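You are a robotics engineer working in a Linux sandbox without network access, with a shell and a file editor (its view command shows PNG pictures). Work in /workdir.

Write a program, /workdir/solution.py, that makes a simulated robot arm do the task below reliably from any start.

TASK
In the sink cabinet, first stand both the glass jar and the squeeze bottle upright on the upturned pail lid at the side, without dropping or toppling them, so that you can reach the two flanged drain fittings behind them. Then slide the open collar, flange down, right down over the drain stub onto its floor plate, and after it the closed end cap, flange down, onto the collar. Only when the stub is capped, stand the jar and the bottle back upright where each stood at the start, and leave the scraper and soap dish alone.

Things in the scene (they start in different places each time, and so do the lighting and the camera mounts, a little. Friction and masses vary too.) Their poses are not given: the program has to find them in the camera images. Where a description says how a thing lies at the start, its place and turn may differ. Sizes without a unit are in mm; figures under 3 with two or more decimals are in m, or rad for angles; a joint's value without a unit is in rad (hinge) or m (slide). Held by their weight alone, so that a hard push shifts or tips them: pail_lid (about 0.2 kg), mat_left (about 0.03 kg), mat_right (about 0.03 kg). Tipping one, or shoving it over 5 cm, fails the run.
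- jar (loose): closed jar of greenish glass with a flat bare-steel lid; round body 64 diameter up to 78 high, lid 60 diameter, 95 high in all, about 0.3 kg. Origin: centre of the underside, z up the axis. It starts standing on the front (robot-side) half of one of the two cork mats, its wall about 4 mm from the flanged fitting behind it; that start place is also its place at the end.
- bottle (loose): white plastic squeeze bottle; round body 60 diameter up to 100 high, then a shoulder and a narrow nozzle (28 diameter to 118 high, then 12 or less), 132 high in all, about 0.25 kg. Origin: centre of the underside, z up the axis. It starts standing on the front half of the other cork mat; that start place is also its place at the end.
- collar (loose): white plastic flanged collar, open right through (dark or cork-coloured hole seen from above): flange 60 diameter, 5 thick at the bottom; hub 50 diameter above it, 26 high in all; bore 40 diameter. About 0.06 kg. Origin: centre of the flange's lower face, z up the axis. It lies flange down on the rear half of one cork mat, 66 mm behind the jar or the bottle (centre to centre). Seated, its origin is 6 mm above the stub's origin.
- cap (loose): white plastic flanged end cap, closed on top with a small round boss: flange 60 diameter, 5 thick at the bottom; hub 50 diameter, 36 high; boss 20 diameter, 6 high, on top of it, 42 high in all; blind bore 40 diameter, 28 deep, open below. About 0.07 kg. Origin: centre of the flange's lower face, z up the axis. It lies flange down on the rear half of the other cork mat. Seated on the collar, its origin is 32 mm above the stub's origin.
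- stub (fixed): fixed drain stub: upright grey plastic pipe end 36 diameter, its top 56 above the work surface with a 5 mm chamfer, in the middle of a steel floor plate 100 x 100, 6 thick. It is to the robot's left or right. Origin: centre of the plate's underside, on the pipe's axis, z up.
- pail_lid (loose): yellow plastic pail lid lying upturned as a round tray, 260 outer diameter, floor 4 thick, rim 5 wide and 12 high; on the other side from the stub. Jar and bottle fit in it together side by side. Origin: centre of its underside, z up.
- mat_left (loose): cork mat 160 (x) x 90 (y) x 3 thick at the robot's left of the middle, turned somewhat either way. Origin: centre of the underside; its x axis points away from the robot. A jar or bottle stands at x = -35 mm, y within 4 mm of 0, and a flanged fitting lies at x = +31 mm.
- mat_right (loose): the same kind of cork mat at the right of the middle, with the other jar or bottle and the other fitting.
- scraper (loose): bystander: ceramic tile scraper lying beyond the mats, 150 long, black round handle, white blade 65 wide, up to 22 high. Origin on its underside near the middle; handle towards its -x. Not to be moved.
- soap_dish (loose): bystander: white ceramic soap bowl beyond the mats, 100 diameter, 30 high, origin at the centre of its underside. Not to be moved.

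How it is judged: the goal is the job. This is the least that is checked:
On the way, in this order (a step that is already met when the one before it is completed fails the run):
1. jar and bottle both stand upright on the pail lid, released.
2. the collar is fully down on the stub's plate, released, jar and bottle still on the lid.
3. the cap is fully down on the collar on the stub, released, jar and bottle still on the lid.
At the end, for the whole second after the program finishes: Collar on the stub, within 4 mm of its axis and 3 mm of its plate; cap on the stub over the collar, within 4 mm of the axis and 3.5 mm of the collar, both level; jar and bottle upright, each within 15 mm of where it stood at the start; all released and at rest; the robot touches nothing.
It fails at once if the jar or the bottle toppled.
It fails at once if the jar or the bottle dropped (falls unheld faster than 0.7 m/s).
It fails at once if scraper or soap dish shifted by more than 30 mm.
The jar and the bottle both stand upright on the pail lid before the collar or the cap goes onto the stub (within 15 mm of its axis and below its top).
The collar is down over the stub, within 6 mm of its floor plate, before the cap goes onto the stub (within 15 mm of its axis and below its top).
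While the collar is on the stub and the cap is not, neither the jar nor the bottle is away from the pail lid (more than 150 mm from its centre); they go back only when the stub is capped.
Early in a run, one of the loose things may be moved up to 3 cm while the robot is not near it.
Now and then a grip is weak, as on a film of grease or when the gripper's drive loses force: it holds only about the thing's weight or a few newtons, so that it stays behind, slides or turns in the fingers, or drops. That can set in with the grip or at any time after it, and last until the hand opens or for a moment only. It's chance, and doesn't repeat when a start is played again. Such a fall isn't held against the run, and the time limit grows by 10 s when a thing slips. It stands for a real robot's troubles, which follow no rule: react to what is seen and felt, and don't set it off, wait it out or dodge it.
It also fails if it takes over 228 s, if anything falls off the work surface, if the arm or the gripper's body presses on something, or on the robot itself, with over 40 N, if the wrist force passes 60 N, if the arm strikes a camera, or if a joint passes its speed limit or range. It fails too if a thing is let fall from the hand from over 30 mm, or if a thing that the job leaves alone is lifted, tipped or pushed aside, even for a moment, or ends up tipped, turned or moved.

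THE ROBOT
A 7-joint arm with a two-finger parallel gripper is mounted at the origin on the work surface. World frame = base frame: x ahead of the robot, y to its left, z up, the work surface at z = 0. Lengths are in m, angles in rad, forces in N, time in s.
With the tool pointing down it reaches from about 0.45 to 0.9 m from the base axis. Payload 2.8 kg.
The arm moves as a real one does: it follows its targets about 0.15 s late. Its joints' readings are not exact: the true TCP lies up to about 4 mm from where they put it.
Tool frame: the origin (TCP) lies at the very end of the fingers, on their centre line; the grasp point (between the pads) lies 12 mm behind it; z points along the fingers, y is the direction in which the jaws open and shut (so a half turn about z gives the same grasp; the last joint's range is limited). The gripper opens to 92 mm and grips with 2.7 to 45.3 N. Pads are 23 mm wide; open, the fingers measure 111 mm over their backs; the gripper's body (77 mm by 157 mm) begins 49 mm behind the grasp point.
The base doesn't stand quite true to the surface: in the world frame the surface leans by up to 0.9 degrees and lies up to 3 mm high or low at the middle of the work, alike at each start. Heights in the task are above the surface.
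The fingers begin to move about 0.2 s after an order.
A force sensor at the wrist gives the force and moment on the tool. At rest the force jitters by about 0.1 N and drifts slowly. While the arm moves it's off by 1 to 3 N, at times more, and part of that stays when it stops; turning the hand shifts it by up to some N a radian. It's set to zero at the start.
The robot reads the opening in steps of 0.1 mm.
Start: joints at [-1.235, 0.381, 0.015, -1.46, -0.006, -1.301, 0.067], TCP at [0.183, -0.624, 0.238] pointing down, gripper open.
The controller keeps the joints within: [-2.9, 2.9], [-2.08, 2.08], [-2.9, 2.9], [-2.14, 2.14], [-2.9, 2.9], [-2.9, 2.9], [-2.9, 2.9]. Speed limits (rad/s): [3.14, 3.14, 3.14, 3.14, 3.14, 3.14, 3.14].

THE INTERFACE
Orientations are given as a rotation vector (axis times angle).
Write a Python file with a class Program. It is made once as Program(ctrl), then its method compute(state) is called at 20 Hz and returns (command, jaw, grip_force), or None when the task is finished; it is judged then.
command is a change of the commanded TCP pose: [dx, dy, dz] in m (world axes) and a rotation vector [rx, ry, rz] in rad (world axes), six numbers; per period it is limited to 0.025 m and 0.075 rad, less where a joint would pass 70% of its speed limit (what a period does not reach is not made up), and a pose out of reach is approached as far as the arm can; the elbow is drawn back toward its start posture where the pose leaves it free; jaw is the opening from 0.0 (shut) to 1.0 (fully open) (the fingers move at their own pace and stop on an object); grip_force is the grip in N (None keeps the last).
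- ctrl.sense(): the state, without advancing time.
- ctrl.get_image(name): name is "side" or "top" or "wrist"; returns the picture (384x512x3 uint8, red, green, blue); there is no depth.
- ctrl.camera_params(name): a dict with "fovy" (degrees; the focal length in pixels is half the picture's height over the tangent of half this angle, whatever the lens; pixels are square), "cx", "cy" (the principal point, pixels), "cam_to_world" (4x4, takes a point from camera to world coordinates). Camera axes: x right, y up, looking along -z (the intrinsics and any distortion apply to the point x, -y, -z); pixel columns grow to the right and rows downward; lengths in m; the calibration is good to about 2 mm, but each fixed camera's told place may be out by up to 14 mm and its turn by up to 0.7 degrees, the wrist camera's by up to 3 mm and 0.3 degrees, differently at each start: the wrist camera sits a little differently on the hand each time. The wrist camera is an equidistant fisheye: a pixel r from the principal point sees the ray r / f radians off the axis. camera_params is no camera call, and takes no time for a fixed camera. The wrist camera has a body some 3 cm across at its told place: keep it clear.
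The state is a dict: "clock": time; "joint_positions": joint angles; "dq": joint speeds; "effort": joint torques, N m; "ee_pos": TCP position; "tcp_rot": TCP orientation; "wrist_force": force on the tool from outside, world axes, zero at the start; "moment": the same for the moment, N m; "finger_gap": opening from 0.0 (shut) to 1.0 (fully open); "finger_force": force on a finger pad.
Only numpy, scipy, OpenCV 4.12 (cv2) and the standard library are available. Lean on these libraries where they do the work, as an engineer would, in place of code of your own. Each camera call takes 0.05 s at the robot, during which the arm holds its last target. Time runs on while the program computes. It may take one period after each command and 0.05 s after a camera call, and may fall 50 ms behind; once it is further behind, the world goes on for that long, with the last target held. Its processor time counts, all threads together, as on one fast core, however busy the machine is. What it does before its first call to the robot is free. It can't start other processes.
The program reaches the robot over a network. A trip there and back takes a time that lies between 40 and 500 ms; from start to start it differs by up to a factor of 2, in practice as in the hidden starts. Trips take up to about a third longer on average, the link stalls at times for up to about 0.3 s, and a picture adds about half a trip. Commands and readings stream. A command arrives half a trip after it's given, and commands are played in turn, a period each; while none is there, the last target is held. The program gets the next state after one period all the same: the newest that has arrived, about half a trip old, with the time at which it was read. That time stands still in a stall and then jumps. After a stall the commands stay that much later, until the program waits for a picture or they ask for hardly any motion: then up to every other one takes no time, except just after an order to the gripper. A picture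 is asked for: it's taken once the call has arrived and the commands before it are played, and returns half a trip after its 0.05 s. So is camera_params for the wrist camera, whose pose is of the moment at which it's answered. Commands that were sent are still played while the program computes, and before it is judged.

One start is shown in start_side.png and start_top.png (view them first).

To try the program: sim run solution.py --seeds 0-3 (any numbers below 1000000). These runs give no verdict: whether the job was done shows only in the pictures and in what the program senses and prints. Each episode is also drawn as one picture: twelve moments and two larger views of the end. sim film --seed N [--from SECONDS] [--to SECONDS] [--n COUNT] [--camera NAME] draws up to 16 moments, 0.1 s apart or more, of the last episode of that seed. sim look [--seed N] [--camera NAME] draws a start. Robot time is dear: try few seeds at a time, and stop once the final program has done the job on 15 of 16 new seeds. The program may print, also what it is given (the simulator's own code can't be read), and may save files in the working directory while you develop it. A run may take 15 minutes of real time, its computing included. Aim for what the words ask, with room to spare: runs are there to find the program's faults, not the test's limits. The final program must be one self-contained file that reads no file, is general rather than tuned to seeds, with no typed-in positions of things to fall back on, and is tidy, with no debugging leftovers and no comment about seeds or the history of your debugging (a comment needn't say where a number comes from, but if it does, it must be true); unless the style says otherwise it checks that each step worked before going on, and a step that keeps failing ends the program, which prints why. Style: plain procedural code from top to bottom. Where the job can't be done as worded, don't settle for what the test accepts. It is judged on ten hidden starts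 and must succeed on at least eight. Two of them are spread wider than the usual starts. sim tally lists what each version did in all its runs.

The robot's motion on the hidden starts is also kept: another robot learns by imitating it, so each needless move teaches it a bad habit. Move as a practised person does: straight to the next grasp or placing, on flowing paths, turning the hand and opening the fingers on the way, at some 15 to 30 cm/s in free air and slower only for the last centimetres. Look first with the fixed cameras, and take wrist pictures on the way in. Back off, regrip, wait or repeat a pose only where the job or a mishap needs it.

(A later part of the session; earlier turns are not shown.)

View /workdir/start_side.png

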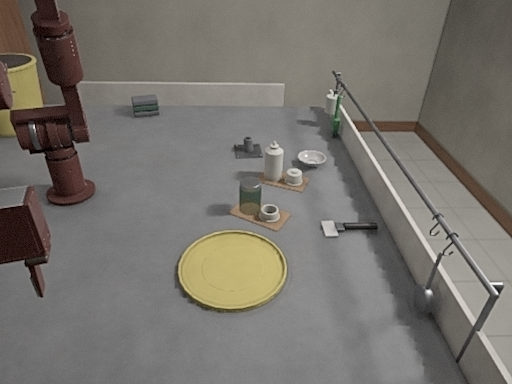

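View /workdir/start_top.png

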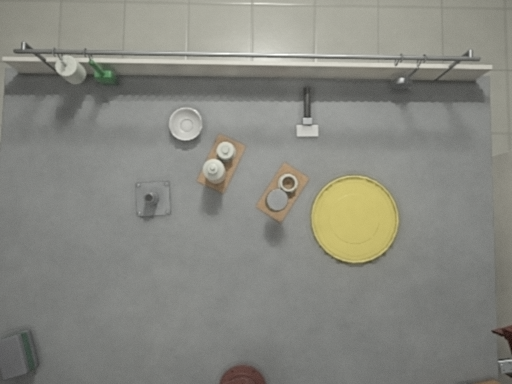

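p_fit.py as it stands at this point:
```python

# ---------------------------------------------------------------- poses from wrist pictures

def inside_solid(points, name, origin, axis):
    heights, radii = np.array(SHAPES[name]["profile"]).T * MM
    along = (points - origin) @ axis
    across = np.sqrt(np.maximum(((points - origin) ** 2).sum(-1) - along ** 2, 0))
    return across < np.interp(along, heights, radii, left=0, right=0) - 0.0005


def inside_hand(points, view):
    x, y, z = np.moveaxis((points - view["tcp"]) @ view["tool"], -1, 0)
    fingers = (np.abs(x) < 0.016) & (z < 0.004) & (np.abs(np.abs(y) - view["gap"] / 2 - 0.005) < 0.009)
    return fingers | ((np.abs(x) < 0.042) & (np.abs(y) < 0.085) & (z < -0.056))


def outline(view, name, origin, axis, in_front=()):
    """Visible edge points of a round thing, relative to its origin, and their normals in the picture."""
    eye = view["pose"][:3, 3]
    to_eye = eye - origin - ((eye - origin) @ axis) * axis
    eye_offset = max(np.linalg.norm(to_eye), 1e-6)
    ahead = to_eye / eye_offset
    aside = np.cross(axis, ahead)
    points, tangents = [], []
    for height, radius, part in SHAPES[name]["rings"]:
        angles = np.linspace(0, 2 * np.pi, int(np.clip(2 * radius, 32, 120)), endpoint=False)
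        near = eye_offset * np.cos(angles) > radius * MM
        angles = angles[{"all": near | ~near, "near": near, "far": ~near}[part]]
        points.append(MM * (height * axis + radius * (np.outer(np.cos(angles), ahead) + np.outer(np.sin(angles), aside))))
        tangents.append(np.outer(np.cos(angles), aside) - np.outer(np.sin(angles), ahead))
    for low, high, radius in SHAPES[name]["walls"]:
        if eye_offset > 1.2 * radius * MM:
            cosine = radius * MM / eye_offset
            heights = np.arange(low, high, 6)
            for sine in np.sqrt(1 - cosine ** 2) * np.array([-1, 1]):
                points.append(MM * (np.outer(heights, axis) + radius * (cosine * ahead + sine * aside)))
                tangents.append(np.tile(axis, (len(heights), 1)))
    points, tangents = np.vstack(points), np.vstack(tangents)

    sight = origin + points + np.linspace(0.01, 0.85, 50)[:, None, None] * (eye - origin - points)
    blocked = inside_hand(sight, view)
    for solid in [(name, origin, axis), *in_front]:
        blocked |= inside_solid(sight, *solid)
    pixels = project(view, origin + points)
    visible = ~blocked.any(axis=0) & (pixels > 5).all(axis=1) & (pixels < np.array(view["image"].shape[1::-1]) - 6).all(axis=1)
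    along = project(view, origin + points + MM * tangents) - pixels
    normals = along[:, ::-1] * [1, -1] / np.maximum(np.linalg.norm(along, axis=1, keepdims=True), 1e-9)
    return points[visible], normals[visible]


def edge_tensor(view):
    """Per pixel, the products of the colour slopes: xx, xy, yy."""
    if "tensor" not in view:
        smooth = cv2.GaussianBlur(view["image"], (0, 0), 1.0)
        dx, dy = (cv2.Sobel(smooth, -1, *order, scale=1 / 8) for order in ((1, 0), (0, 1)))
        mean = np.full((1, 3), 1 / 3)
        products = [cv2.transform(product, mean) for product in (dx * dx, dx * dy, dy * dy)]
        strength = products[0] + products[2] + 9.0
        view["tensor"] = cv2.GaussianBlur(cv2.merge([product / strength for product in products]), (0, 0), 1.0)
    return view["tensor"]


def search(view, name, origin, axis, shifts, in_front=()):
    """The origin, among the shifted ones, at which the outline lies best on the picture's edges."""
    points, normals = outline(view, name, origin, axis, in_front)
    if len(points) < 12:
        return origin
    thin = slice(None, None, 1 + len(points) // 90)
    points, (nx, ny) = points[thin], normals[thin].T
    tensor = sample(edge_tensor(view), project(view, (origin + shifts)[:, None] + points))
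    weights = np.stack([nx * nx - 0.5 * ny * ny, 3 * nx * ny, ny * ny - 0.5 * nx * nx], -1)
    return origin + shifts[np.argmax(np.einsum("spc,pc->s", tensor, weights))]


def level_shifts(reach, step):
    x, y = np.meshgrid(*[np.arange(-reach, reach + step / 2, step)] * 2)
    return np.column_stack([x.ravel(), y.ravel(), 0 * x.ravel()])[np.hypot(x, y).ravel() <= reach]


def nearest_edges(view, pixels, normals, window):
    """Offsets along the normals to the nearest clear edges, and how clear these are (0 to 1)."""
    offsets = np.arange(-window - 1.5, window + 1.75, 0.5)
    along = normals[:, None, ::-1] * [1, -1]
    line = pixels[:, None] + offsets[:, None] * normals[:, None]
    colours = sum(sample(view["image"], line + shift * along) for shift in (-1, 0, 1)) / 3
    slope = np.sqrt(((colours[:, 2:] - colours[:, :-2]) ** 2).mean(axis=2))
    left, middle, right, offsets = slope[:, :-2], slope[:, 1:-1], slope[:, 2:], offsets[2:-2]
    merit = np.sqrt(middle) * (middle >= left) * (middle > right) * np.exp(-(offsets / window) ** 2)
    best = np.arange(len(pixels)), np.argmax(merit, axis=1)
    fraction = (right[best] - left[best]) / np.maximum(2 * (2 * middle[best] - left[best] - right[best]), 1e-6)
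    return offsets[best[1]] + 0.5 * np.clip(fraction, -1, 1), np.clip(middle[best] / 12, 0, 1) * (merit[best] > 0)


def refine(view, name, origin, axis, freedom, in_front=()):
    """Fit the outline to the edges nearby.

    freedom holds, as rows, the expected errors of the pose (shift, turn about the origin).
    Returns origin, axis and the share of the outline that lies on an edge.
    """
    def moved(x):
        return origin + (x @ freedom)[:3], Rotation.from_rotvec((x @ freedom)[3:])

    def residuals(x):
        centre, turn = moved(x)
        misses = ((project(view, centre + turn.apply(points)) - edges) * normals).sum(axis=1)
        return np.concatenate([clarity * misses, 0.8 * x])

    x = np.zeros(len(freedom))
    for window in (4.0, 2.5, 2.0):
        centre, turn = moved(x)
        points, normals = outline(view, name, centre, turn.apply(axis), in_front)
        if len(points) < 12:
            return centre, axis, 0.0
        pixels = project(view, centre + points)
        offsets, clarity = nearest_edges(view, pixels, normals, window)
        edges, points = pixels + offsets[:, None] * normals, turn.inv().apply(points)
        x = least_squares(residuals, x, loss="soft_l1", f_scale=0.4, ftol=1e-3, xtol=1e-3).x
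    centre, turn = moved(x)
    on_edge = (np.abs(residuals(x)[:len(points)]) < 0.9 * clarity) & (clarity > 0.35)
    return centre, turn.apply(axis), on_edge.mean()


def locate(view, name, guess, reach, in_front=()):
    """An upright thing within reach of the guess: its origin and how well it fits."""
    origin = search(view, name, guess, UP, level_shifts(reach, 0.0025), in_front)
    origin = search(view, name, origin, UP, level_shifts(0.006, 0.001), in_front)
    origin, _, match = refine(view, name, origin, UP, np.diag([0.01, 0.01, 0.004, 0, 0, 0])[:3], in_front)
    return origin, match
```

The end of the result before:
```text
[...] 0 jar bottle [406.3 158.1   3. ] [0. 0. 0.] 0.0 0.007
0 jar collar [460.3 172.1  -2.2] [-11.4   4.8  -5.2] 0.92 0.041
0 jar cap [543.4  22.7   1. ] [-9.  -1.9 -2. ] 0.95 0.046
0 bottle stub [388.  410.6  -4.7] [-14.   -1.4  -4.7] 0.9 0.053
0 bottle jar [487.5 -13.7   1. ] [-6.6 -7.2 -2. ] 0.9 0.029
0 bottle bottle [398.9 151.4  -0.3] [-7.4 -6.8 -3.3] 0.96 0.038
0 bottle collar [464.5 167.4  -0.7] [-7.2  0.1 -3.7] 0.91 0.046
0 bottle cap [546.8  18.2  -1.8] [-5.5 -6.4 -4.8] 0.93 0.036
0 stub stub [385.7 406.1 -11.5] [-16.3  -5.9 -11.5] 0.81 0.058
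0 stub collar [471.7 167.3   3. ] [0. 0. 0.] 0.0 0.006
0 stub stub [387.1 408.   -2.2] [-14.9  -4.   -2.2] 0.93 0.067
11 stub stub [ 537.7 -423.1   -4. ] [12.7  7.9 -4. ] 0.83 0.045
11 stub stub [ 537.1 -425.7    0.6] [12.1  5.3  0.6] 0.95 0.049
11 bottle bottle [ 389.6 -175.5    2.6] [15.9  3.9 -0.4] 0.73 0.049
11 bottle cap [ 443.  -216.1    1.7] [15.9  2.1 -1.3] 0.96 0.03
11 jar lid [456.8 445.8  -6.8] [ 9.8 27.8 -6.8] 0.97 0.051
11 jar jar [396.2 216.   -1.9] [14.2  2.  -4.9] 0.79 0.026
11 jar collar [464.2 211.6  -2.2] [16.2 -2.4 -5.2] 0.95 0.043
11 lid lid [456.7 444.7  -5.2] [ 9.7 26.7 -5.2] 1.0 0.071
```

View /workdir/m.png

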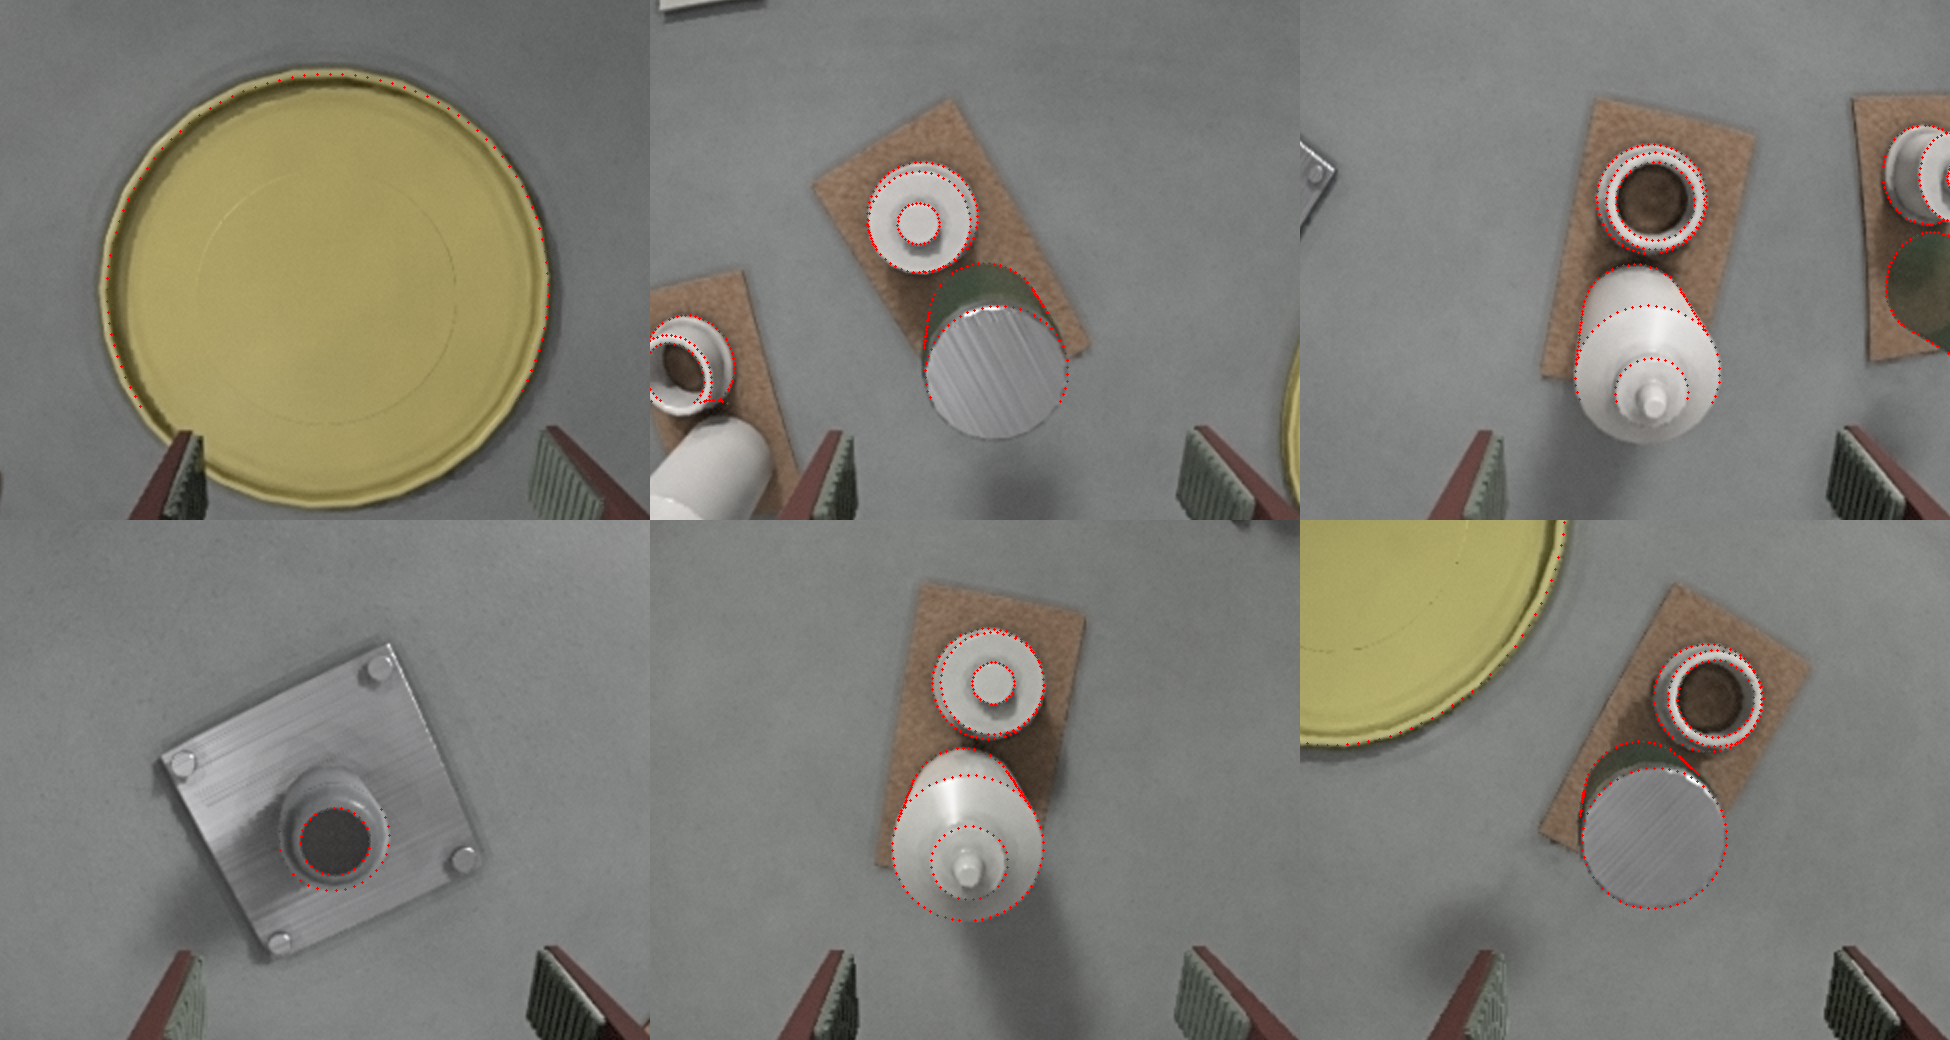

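```bash
cd /workdir; python3 - <<'E'
s=open('p_fit.py').read()
s=s.replace("(np.abs(x) < 0.042) & (np.abs(y) < 0.085) & (z < -0.056)","(x < 0.008) & (z < -0.058)")
open('p_fit.py','w').write(s)
s=open('p_cam.py').read()
s=s[s.index('# ------'):]
open('p_cam.py','w').write("\n"+s)
E
cat > p_const.py <<'E'
"""Clear the jar and the bottle onto the pail lid, fit collar and cap on the drain stub, put both back.

The fixed cameras give rough places. On the way in to each grasp and each placing a wrist picture
gives exact ones, of the held thing too. Placings end on the wrist force, and the finger gap is
watched while carrying. The steps are generators that yield one robot command per period.
"""
from types import SimpleNamespace

import cv2
import numpy as np
from scipy.optimize import least_squares
from scipy.spatial.transform import Rotation

cv2.setNumThreads(1)

MM = 0.001
UP = np.array([0.0, 0.0, 1.0])
PERIOD = 0.05

LID_RADIUS, LID_RIM, LID_FLOOR = 0.130, 0.012, 0.004
MAT_THICKNESS = 0.003
PLATE_THICKNESS, STUB_HEIGHT = 0.006, 0.056

# Round things, in mm. profile: (height, radius); rings: (height, radius, side that shows an edge);
# walls: (from height, to height, radius).
SHAPES = dict(
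    jar=dict(profile=[(0, 32), (78, 32), (79, 30), (95, 30)],
             rings=[(95, 30, "all"), (0, 32, "near")], walls=[(4, 76, 32)]),
    bottle=dict(profile=[(0, 30), (100, 30), (110, 14), (118, 14), (119, 6), (132, 4)],
                rings=[(100, 30, "all"), (0, 30, "near"), (118, 14, "all")], walls=[(4, 98, 30)]),
    collar=dict(profile=[(0, 30), (5, 30), (5.1, 25), (26, 25)],
                rings=[(26, 25, "all"), (26, 20, "all"), (0, 30, "near"), (5, 30, "far")], walls=[]),
    cap=dict(profile=[(0, 30), (5, 30), (5.1, 25), (36, 25), (36.1, 10), (42, 10)],
             rings=[(36, 25, "all"), (42, 10, "all"), (0, 30, "near"), (5, 30, "far")], walls=[]),
    stub=dict(profile=[(0, 18), (51, 18), (56, 13)], rings=[(56, 11, "all")], walls=[]),
    lid=dict(profile=[(0, 125), (4, 125)], rings=[(12, 130, "all"), (12, 125, "all")], walls=[]),
)
HEIGHT = {name: shape["profile"][-1][0] * MM for name, shape in SHAPES.items()}

# Fingertip height above the thing's underside, its width there, opening on the way in, grip force.
GRIPS = dict(
    jar=SimpleNamespace(height=0.050, width=0.064, opening=0.092, force=22.0),
    bottle=SimpleNamespace(height=0.081, width=0.060, opening=0.092, force=22.0),
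    collar=SimpleNamespace(height=0.010, width=0.050, opening=0.072, force=15.0),
    cap=SimpleNamespace(height=0.013, width=0.050, opening=0.072, force=15.0),
)
SEATS = dict(collar=0.006, cap=0.032)

FULL_OPENING = 0.092
PALM = 0.061            # from the fingertips to the gripper's body
FREE_SPEED, CARRY_SPEED, NEAR_SPEED, CREEP_SPEED = 0.28, 0.24, 0.13, 0.012
CONTACT_FORCE = 5.0
ATTEMPTS = 4


class Failure(Exception):
    """The job cannot go on."""


def require(condition, reason):
    if not condition:
        raise Failure(reason)

E
cat > p_move.py <<'E'


# ---------------------------------------------------------------- motion

def hand_rotation(yaw, lean):
    """Hand pointing down, camera towards yaw, wrist leaning that way too."""
    return Rotation.from_euler("ZYX", [yaw, lean, np.pi])


def inner_reach(height):
    """Least distance of the wrist from the base axis, with the fingertips at this height."""
    return np.sqrt(np.maximum(0.478 ** 2 - (height + 0.085) ** 2, 0.01))


def lean_for(points):
    """Outward lean of the wrist that brings all these fingertip places within reach."""
    return max(0.0, *((inner_reach(p[2]) - span(p, (0, 0))) / 0.28 for p in points))


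def command(bot, position, rotation):
    change = np.concatenate([position - bot.position, (rotation * bot.rotation.inv()).as_rotvec()])
    bot.position, bot.rotation = position, rotation
    return change, bot.opening / FULL_OPENING, bot.grip


def stay(bot, seconds):
    for _ in range(round(seconds / PERIOD)):
        yield command(bot, bot.position, bot.rotation)


def follow(bot, legs, rotation=None, stop=None, blend=0.55):
    """Move through (point, speed) legs with rounded corners, turning the hand on the level stretch.

    Brakes and returns True as soon as stop() says so.
    """
    points = np.array([bot.position] + [point for point, _ in legs])
    steps = np.diff(points, axis=0)
    first, turn = bot.rotation, np.zeros(3) if rotation is None else (rotation * bot.rotation.inv()).as_rotvec()
    level = np.hypot(steps[:, 0], steps[:, 1]) + 1e-5
    share = level / level.sum()
    durations = np.maximum(np.linalg.norm(steps, axis=1) / [speed for _, speed in legs],
                           share * np.linalg.norm(turn) / 1.1) + 1e-6
    times = np.concatenate([[0], np.cumsum(durations)])
    knots = np.column_stack([points, np.concatenate([[0], np.cumsum(share)])])
    window = np.hanning(round(blend / PERIOD) + 2)[1:-1]
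    ticks = np.arange(2 - len(window), np.ceil(times[-1] / PERIOD) + len(window)) * PERIOD
    path = np.column_stack([np.convolve(np.interp(ticks, times, column), window / window.sum(), "valid")
                            for column in knots.T])
    velocity = np.zeros(3)
    for *position, progress in path:
        if stop is not None and stop():
            while np.linalg.norm(velocity) > 0.002:
                velocity *= 0.55
                yield command(bot, bot.position + velocity, bot.rotation)
            return True
        velocity = position - bot.position
        yield command(bot, np.array(position), Rotation.from_rotvec(progress * turn) * first)
    return False


def route(bot, start, goal, rotation, speed, hang=0.0):
    """Legs from start to goal that keep the hand, and what hangs under it, clear of everything."""
    fractions = np.linspace(0, 1, 41)
    line = start + fractions[:, None] * (goal - start)
    for name, place in bot.places.items():
        if name in (bot.held, "lid"):
            continue
        distance = np.hypot(*(line - place)[:, :2].T)
        top = place[2] + HEIGHT[name]
        for reach, clear in ((0.085 if hang else 0.100, top + hang + 0.025), (0.125, top - PALM + 0.020)):
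            near = distance < reach
            line[near, 2] = np.maximum(line[near, 2], min(clear, max(clear * (not near[0] and not near[-1]), line[0, 2] * near[0], line[-1, 2] * near[-1])))
    line[0], line[-1] = start, goal
    hull = [0]
    while hull[-1] < len(line) - 1:
        rest = np.arange(hull[-1] + 1, len(line))
        hull.append(rest[np.argmax((line[rest, 2] - line[hull[-1], 2]) / (rest - hull[-1]) + 1e-9 * rest)])
    line[:, 2] = np.interp(fractions, fractions[hull], line[hull, 2])
    leans = [np.hypot(*r.as_matrix()[:2, 2]) for r in (bot.rotation, rotation)]
    shortfall = inner_reach(line[:, 2]) - 0.28 * np.interp(fractions, [0, 1], leans) - np.hypot(*line[:, :2].T)
    bow = 4 * fractions * (1 - fractions)
    outward = line[20] * [1, 1, 0] / span(line[20], (0, 0))
    line += np.outer(bow * max(0.0, np.max(shortfall[4:-4] / bow[4:-4])), outward)
    return [(point, speed) for point in line]


def finger_gap(bot):
    return bot.state["finger_gap"] * FULL_OPENING


def look(bot, settle=0.2):
    """A wrist picture, with the hand's pose as the joints tell it."""
    yield from stay(bot, settle)
    image = bot.ctrl.get_image("wrist")
    bot.state = bot.ctrl.sense()
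    tool = tool_pose(bot.state)
    view = make_view(image, bot.wrist_params, tool @ bot.mount, True)
    view.update(tcp=tool[:3, 3], tool=tool[:3, :3], gap=finger_gap(bot))
    return view


def tool_pose(state):
    pose = np.eye(4)
    pose[:3, :3], pose[:3, 3] = Rotation.from_rotvec(state["tcp_rot"]).as_matrix(), state["ee_pos"]
    return pose
E
cat > p_task.py <<'E'


# ---------------------------------------------------------------- steps

def surface_height(bot, point):
    """Height of the work surface there, from a plane through the heights measured so far."""
    rows = [[1 / 0.004, 0, 0, 0], [0, 1 / 0.010, 0, 0], [0, 0, 1 / 0.010, 0]]
    rows += [np.array([1, p[0] - 0.55, p[1], p[2]]) / error for p, error in bot.surface]
    rows = np.array(rows)
    return np.linalg.lstsq(rows[:, :3], rows[:, 3], rcond=None)[0] @ [1, point[0] - 0.55, point[1]]


def on_surface(bot, point, height):
    return np.array([point[0], point[1], surface_height(bot, point) + height])


def leave(bot):
    """The point straight above the hand from which it can travel off."""
    height = bot.position[2]
    for name in GRIPS:
        if span(bot.places[name], bot.position) < 0.05:
            height = max(height, bot.places[name][2] + HEIGHT[name] + 0.022)
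    return np.append(bot.position[:2], height)


def pick(bot, name, yaw, lean):
    grip = GRIPS[name]
    rotation = hand_rotation(yaw, lean)
    place = bot.places[name]
    start = leave(bot)
    hover = place + (HEIGHT[name] + 0.045) * UP
    hover -= 0.015 * heading(azimuth(hover - start))
    yield from follow(bot, route(bot, start, hover, rotation, FREE_SPEED), rotation)
    bot.opening = grip.opening
    view = yield from look(bot)
    if not bot.surface:
        bot.position, bot.rotation = view["tcp"], Rotation.from_matrix(view["tool"])
    found, match = locate(view, name, place, 0.045)
    require(match > 0.5, f"the {name} is not where it should be")
    if not bot.surface:
        for other in bot.places:
            bot.places[other] = bot.places[other] + found - place
    bot.surface.append((found - MAT_THICKNESS * UP, 0.0015))
    bot.places[name] = found
    bot.homes.setdefault(name, found)
    legs = [(found + (HEIGHT[name] + 0.015) * UP, NEAR_SPEED), (found + grip.height * UP, NEAR_SPEED)]
    yield from follow(bot, legs, rotation, blend=0.45)
    bot.opening, bot.grip = 0.0, grip.force
    began = bot.state["clock"]
    while bot.state["clock"] < began + 3 and not (bot.state["finger_force"] > 0.6 * grip.force):
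        yield from stay(bot, PERIOD)
    require(abs(finger_gap(bot) - grip.width) < 0.004, "missed")
    bot.held, bot.hold = name, rotation.inv().apply(-grip.height * UP)


def measure_hold(bot, view):
    name, tool = bot.held, view["tool"]
    origin = view["tcp"] + tool @ bot.hold
    shifts = np.array([x * tool[:, 0] + y * tool[:, 1] - z * UP for x in np.arange(-6, 7, 2) * MM for y in (-0.002, 0, 0.002)
                       for z in np.arange(-6, GRIPS[name].height / MM, 2) * MM])
    origin = search(view, name, origin, UP, shifts)
    freedom = np.vstack([np.hstack([tool.T * [[0.005], [0.003], [0.005]], np.zeros((3, 3))]),
                         np.concatenate([np.zeros(3), 0.03 * tool[:, 1]])])
    return refine(view, name, origin, UP, freedom)


def deliver(bot, name, target, yaw, lean, kind):
    rotation = hand_rotation(yaw, lean)
    grip = GRIPS[name]
    gap = finger_gap(bot)
    start = bot.position + 0.060 * UP
    if kind == "stub":
        hover = bot.places["stub"] + (STUB_HEIGHT + 0.022 + grip.height) * UP - 0.050 * heading(yaw)
    else:
        hover = target() + (0.045 + grip.height) * UP - 0.020 * heading(azimuth(target() - start))
    legs = route(bot, start, hover, rotation, CARRY_SPEED, grip.height)
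    legs[0] = (start, NEAR_SPEED)
    slipped = yield from follow(bot, legs, rotation, lambda: finger_gap(bot) < gap - 0.0025)
    if slipped:
        yield from stay(bot, 1.0)
        yield from look(bot)
    require(not slipped, "slipped")
    view = yield from look(bot, 0.3)
    origin, axis, match = measure_hold(bot, view)
    require(match > 0.4, "hold")
    bot.hold = view["tool"].T @ (origin - view["tcp"])
    if kind != "mat":
        found, match = locate(view, kind, on_surface(bot, bot.places[kind], 0), 0.045, [(name, origin, axis)])
        require(match > 0.4, kind)
        bot.places[kind] = found
    goal = target() - rotation.apply(bot.hold)
    unloaded = bot.state["wrist_force"][2]
    if kind == "stub":
        mouth = goal + (STUB_HEIGHT - SEATS[name]) * UP
        legs = [(mouth + 0.014 * UP, NEAR_SPEED), (mouth + 0.003 * UP, 0.04), (mouth - 0.007 * UP, 0.025), (goal + 0.004 * UP, 0.06)]
    else:
        legs = [(goal + 0.025 * UP, NEAR_SPEED), (goal + 0.005 * UP, 0.09)]
    legs.append((goal - 0.014 * UP, CREEP_SPEED))
    touched = yield from follow(bot, legs, rotation, lambda: bot.state["wrist_force"][2] - unloaded > CONTACT_FORCE, blend=0.4)
    require(touched, "no contact")
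    reached = bot.state["ee_pos"].copy()
    print(name, kind, 'contact', (1000*(reached - goal)).round(1), 'cmd', (1000*(bot.position - goal)).round(1), 'at', reached.round(4))
    require(reached[2] - goal[2] < 0.008, "jam")
    yield command(bot, np.append(bot.position[:2], reached[2]), rotation)
    bot.places[name] = reached + rotation.apply(bot.hold)
    bot.opening = grip.opening
    began = bot.state["clock"]
    while bot.state["clock"] < began + 3 and finger_gap(bot) < grip.width + 0.006:
        yield from stay(bot, PERIOD)
    bot.held = None


def lid_slots(bot):
    """Two offsets from the lid's centre, side by side, within reach and away from the fittings."""
    lid = bot.places["lid"]

    def room(offset):
        slots = [lid + offset, lid - offset]
        apart = min(span(slot, bot.places[name]) for slot in slots for name in SEATS)
        return min(apart, 0.17) + 2 * min(0.46, *(span(slot, (0, 0)) for slot in slots)) + 0.3 * abs(offset @ across)

    across = heading(azimuth(bot.places["jar"] + bot.places["bottle"] - 2 * lid) + np.pi / 2)
    return max((0.058 * heading(angle) for angle in np.radians(np.arange(0, 180, 10))), key=room)


def transfer(bot, name, target, kind):
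    source = bot.places[name]
    grip = GRIPS[name]
    lean = lean_for([source + grip.height * UP, target() + grip.height * UP])
    yield from pick(bot, name, azimuth(source), lean)
    yaw = azimuth(target())
    if kind == "stub":
        yaw += np.clip(azimuth(target() - source) - yaw, -0.6, 0.6)
    yield from deliver(bot, name, target, yaw, lean, kind)


def job(bot):
    ctrl = bot.ctrl
    bot.wrist_params = ctrl.camera_params("wrist")
    bot.places = survey(fixed_view(ctrl, "top"), fixed_view(ctrl, "side"))
    tool = tool_pose(ctrl.sense())
    bot.mount = np.linalg.inv(tool) @ bot.wrist_params["cam_to_world"]
    bot.position, bot.rotation = tool[:3, 3], Rotation.from_matrix(tool[:3, :3])

    first, second = sorted(("jar", "bottle"), key=lambda name: span(bot.places[name], bot.places["lid"]))
    offset = lid_slots(bot)
    if span(bot.places["lid"] + offset, bot.places[second]) < span(bot.places["lid"] - offset, bot.places[second]):
        offset = -offset
    for name, sign in ((first, 1), (second, -1)):
        yield from transfer(bot, name, lambda: bot.places["lid"] + sign * offset + LID_FLOOR * UP, "lid")
    for name in SEATS:
        yield from transfer(bot, name, lambda: bot.places["stub"] + SEATS[name] * UP, "stub")
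    for name in (second, first):
        yield from transfer(bot, name, lambda: bot.homes[name], "mat")
    yield from follow(bot, [(leave(bot) + 0.03 * UP, FREE_SPEED)])
    yield from look(bot)


class Program:
    def __init__(self, ctrl):
        self.bot = SimpleNamespace(ctrl=ctrl, state=None, opening=FULL_OPENING, grip=None, held=None, hold=None,
                                   surface=[], homes={})
        self.steps = job(self.bot)

    def compute(self, state):
        self.bot.state = state
        try:
            return next(self.steps, None)
        except Failure as failure:
            print(f"Stopped: {failure}")
            return None
E
cat > p_dev.py <<'E'


import pickle, traceback, time
np.set_printoptions(suppress=True, linewidth=170)
REC = dict(log=[], views=[], fits=[])
_look, _refine, _survey, _P = look, refine, survey, Program
def look(bot, *a, **k):
    v = yield from _look(bot, *a, **k)
    v['id'] = len(REC['views']); v['clock'] = bot.state['clock']
    REC['views'].append({**v, 'image': v['image'].astype(np.uint8), 'held': bot.held, 'places': dict(bot.places), 'hold': bot.hold})
    print('  look %d t=%.1f' % (v['id'], v['clock']), 'read-cmd', (1000*(v['tcp']-bot.position)).round(1), 'q4 %.2f' % bot.state['joint_positions'][3])
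    return v
def refine(view, name, origin, axis, freedom, in_front=()):
    r = _refine(view, name, origin, axis, freedom, in_front)
    if 'id' in view:
        REC['fits'].append((view['id'], name, r, list(in_front)))
        held = BOT.held == name
        print('     fit', name, (1000*r[0]).round(1), 'm %.2f' % r[2], *(('hold', (1000*view['tool'].T@(r[0]-view['tcp'])).round(1), 'tilt', np.degrees(view['tool'].T@r[1])[:2].round(1)) if held else ('d', (1000*(r[0]-BOT.places[name])).round(1))))
    return r
def survey(top, side):
    REC['top'], REC['side'] = top, side
    r = _survey(top, side); REC['survey'] = dict(r); return r
class Program(_P):
    def compute(s, st):
        global BOT
        BOT = s.bot
        try: r = _P.compute(s, st)
        except Exception: traceback.print_exc(file=__import__('sys').stdout); r = None
        REC['log'].append((dict(st), getattr(s.bot, 'position', None), s.bot.opening, s.bot.held))
        if r is None:
            f = '/workdir/data/tmp_%d.pkl' % int(REC['top']['image'].sum()); pickle.dump(REC, open(f, 'wb')); print('FILE', f)
        return r
E
cat > go.sh <<'E'
cd /workdir
cat p_const.py p_cam.py p_survey.py p_fit.py p_move.py p_task.py > solution.py
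cat solution.py p_dev.py > dev.py
[ -z "$1" ] && exit
sim run dev.py --seeds $1 > log.txt
awk '/^seed/{s=$2; sub(":","",s)} /FILE/{print "mv",$2,"data/run_" s ".pkl"}' log.txt | sh
cat log.txt >> all_logs.txt
grep -v FILE log.txt
E
sh go.sh 0,11
```

```text
seed 0: ran (68.77 s, 0.27 s of it while the program computed)
  peaks (forces smoothed over 0.04 s; joint_speed as a share of its limit): {'wrist_N': 29.72, 'joint_speed': 0.22}
  printed:
      look 0 t=4.7 read-cmd [-1.1 -3.   3.3] q4 -2.02
         fit jar [485.  -10.2  -0.5] m 0.78 d [-9.1 -3.8 -3.5]
      look 1 t=9.4 read-cmd [ 1.1  1.9 -0.5] q4 -1.80
         fit jar [ 477.2 -306.4   50.4] m 0.94 hold [ 1.4  0.9 44.7] tilt [ 0.1 -0.1]
         fit lid [ 427.4 -341.7   -1. ] m 0.67 d [ 10.5 -14.9   2.5]
    jar lid contact [1.7 1.3 4.1] cmd [ 0.   0.  -2.6] at [ 0.4865 -0.3389  0.0518]
      look 2 t=14.6 read-cmd [0.5 1.5 0. ] q4 -2.05
         fit bottle [397.4 154.5   1.1] m 0.95 d [0.2 0.2 1.6]
      look 3 t=20.2 read-cmd [1.7 1.3 0.5] q4 -1.86
         fit bottle [ 371.4 -320.9   51.1] m 0.77 hold [ 5.7  1.  78.2] tilt [-4.2 -0.1]
         fit lid [ 433.6 -336.5   -1.6] m 0.62 d [ 6.2  5.2 -0.6]
    bottle lid contact [0.5 2.  5.3] cmd [ 0.   0.  -0.9] at [ 0.3772 -0.3341  0.0861]
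      look 4 t=25.3 read-cmd [0.6 1.7 0. ] q4 -2.06
         fit collar [461.7 170.3   0.6] m 0.90 d [-0.8  6.8  1. ]
      look 5 t=29.8 read-cmd [0.6 1.6 0. ] q4 -1.96
         fit collar [386.6 358.7  75.5] m 0.64 hold [-1.6  1.7  9. ] tilt [ 2.1 -0.1]
         fit stub [388.8 408.4  -1.9] m 1.00 d [-4.1  0.2  1.6]
    collar stub contact [ 0.9  0.4 -1. ] cmd [ 0.   0.  -7.4] at [0.3884 0.4106 0.0122]
      look 6 t=36.2 read-cmd [ 0.7  2.  -0.8] q4 -1.84
         fit cap [542.7  25.1  -0.1] m 0.89 d [-0.6  4.4  0.3]
      look 7 t=41.1 read-cmd [ 0.6  1.6 -0.1] q4 -1.95
         fit cap [382.5 358.5  78.8] m 0.74 hold [-1.9  1.3 10.2] tilt [ 1.1 -0.1]
         fit stub [388.8 408.5  -2. ] m 1.00 d [ 0.   0.2 -0.1]
    cap stub contact [ 0.9  0.4 -0.4] cmd [ 0.   0.  -5.9] at [0.3887 0.411  0.0398]
      look 8 t=48.1 read-cmd [ 0.3  1.7 -0.2] q4 -1.78
         fit bottle [ 378.7 -334.6    6. ] m 0.82 d [ 2.5 -0.1 -1.7]
      look 9 t=53.7 read-cmd [ 0.6  1.4 -0.1] q4 -2.10
         fit bottle [398.  135.1  49. ] m 0.80 hold [ 6.4  1.2 77.8] tilt [-4.4 -0.1]
    bottle mat contact [1.  2.2 2.4] cmd [ 0.  0. -3.] at [0.3976 0.1576 0.0816]
      look 10 t=58.8 read-cmd [ 1.2  1.7 -0.5] q4 -1.68
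         fit jar [ 489.9 -341.3    5.7] m 0.93 d [ 2.8 -0.9 -1.5]
      look 11 t=63.7 read-cmd [-0.7 -0.2  0.2] q4 -2.03
         fit jar [483.6 -31.7  44.7] m 0.81 hold [-0.9  1.4 50. ] tilt [-0.7 -0.1]
    jar mat contact [0.9 0.6 1.4] cmd [ 0.  -0.  -4.3] at [ 0.4867 -0.0083  0.051 ]
      look 12 t=67.4 read-cmd [ 0.4  1.8 -0.5] q4 -1.96
seed 11: ran (70.44 s, 0.31 s of it while the program computed)
  peaks (forces smoothed over 0.04 s; joint_speed as a share of its limit): {'wrist_N': 27.32, 'joint_speed': 0.45}
  printed:
      look 0 t=5.6 read-cmd [-0.7 -1.4  3.2] q4 -2.07
         fit jar [395.8 217.9  -0.5] m 0.85 d [13.8  3.9 -3.5]
      look 1 t=9.9 read-cmd [ 0.2 -0.   0.1] q4 -1.76
         fit jar [403.5 410.7  47.2] m 0.88 hold [ 2.7  1.2 48.3] tilt [-3.9 -0. ]
         fit lid [456.  446.   -3.6] m 0.96 d [-4.8 24.1 -0.1]
    jar lid contact [ 0.7  0.5 -0.3] cmd [ 0.   0.  -6.6] at [0.3991 0.4578 0.0484]
      look 2 t=15.9 read-cmd [-0.1  0.1 -0.3] q4 -1.95
         fit bottle [ 388.5 -177.5    2.1] m 0.71 d [ 1.  -2.   2.6]
      look 3 t=22.0 read-cmd [-0.5  0.7  0.1] q4 -1.50
         fit bottle [508.9 415.5  47.2] m 0.82 hold [ 5.8  1.4 79.1] tilt [-4.7 -0. ]
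         fit lid [455.6 445.9  -4.7] m 0.82 d [-0.4 -0.  -1. ]
    bottle lid contact [-0.3  1.8 -0.2] cmd [ 0.   0.  -7.7] at [0.5121 0.4393 0.0784]
      look 4 t=26.5 read-cmd [0.3 0.5 0.7] q4 -1.94
         fit collar [461.  213.1  -2.4] m 0.83 d [-0.8 -4.8 -1.9]
      look 5 t=32.2 read-cmd [ 1.3 -0.1  0.2] q4 -1.56
         fit collar [ 524.  -378.    74.7] m 0.70 hold [-1.7  0.8 10. ] tilt [ 2.8 -0. ]
         fit stub [ 539.5 -424.5    1.9] m 1.00 d [0.7 2.6 5.4]
    collar stub contact [-0.4  0.8 -2.4] cmd [ 0.  -0.  -8.2] at [ 0.5404 -0.4251  0.0156]
      look 6 t=38.0 read-cmd [-0.1 -0.7  0.3] q4 -2.00
         fit cap [ 440.  -217.6    1.7] m 0.87 d [-0.8 -3.2  2.2]
      look 7 t=42.1 read-cmd [0.4 0.  0.2] q4 -1.61
         fit cap [ 517.9 -379.2   80.9] m 0.94 hold [-0.3  0.6 12.2] tilt [ 0.9 -0.1]
         fit stub [ 538.3 -424.5    0.1] m 1.00 d [-1.2 -0.  -1.8]
    cap stub contact [ 0.1  0.2 -0.2] cmd [ 0.   0.  -6.7] at [ 0.5391 -0.4243  0.0441]
      look 8 t=49.4 read-cmd [ 1.8 -2.5  0.2] q4 -1.49
         fit bottle [512.3 438.3  -4.1] m 0.82 d [-0.2  0.6 -3.2]
      look 9 t=55.5 read-cmd [ 0.1  0.5 -0.1] q4 -2.02
         fit bottle [ 392.9 -158.6   51.4] m 0.86 hold [ 6.3  1.  76.3] tilt [-3.9 -0. ]
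    bottle mat contact [ 0.2 -0.1  1.9] cmd [ 0.  -0.  -3.6] at [ 0.3884 -0.1764  0.0806]
      look 10 t=61.1 read-cmd [0.1 0.1 0.1] q4 -1.72
         fit jar [400.8 456.   -2.9] m 0.91 d [ 1.3 -0.5 -3. ]
      look 11 t=65.4 read-cmd [0.1 2.4 0. ] q4 -2.03
         fit jar [396.7 239.4  47.1] m 0.92 hold [ 0.9  1.1 47.4] tilt [-1.1 -0.1]
    jar mat contact [ 0.4 -0.2  1.1] cmd [ 0.   0.  -4.9] at [0.3959 0.2188 0.048 ]
      look 12 t=69.0 read-cmd [-0.4  0.5 -0.3] q4 -2.00
seed 0 drawn, picture: /workdir/pics/film_30_0.png
seed 11 drawn, picture: /workdir/pics/film_30_11.png
2 run
```

View /workdir/pics/film_30_0.png

```bash
cd /workdir; cat > show.py <<'E'
import sys,pickle
from solution import *
def draw(R,i,scale=2,box=(130,40,420,340)):
    v=dict(R['views'][i]); im=v['image'][...,::-1]
    big=cv2.resize(im,None,fx=scale,fy=scale,interpolation=cv2.INTER_CUBIC)
    for j,name,(o,a,m),fr in R['fits']:
        if j==i:
            for p in project(v,o+outline(v,name,o,a,fr)[0]): cv2.circle(big,tuple(((p+.5)*scale-.5).round().astype(int)),1,(0,0,255),-1)
    big=big[box[1]*scale:box[3]*scale,box[0]*scale:box[2]*scale].copy()
    cv2.putText(big,str(i),(5,25),0,.8,(0,255,255),2)
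    return big
if __name__=='__main__':
    full=sys.argv[1]=='-f'
    ims=[]
    for a in sys.argv[1+full:]:
        s,ids=a.split(':'); R=pickle.load(open(f'data/run_{s}.pkl','rb'))
        ims+=[draw(R,int(i),1,(0,0,512,384)) if full else draw(R,int(i)) for i in ids.split(',')]
    while len(ims)%3: ims.append(0*ims[0])
    cv2.imwrite('m.png',np.vstack([np.hstack(ims[i:i+3]) for i in range(0,len(ims),3)]))
E
python3 show.py 0:1,3,5,7 11:1,3
```

View /workdir/m.png

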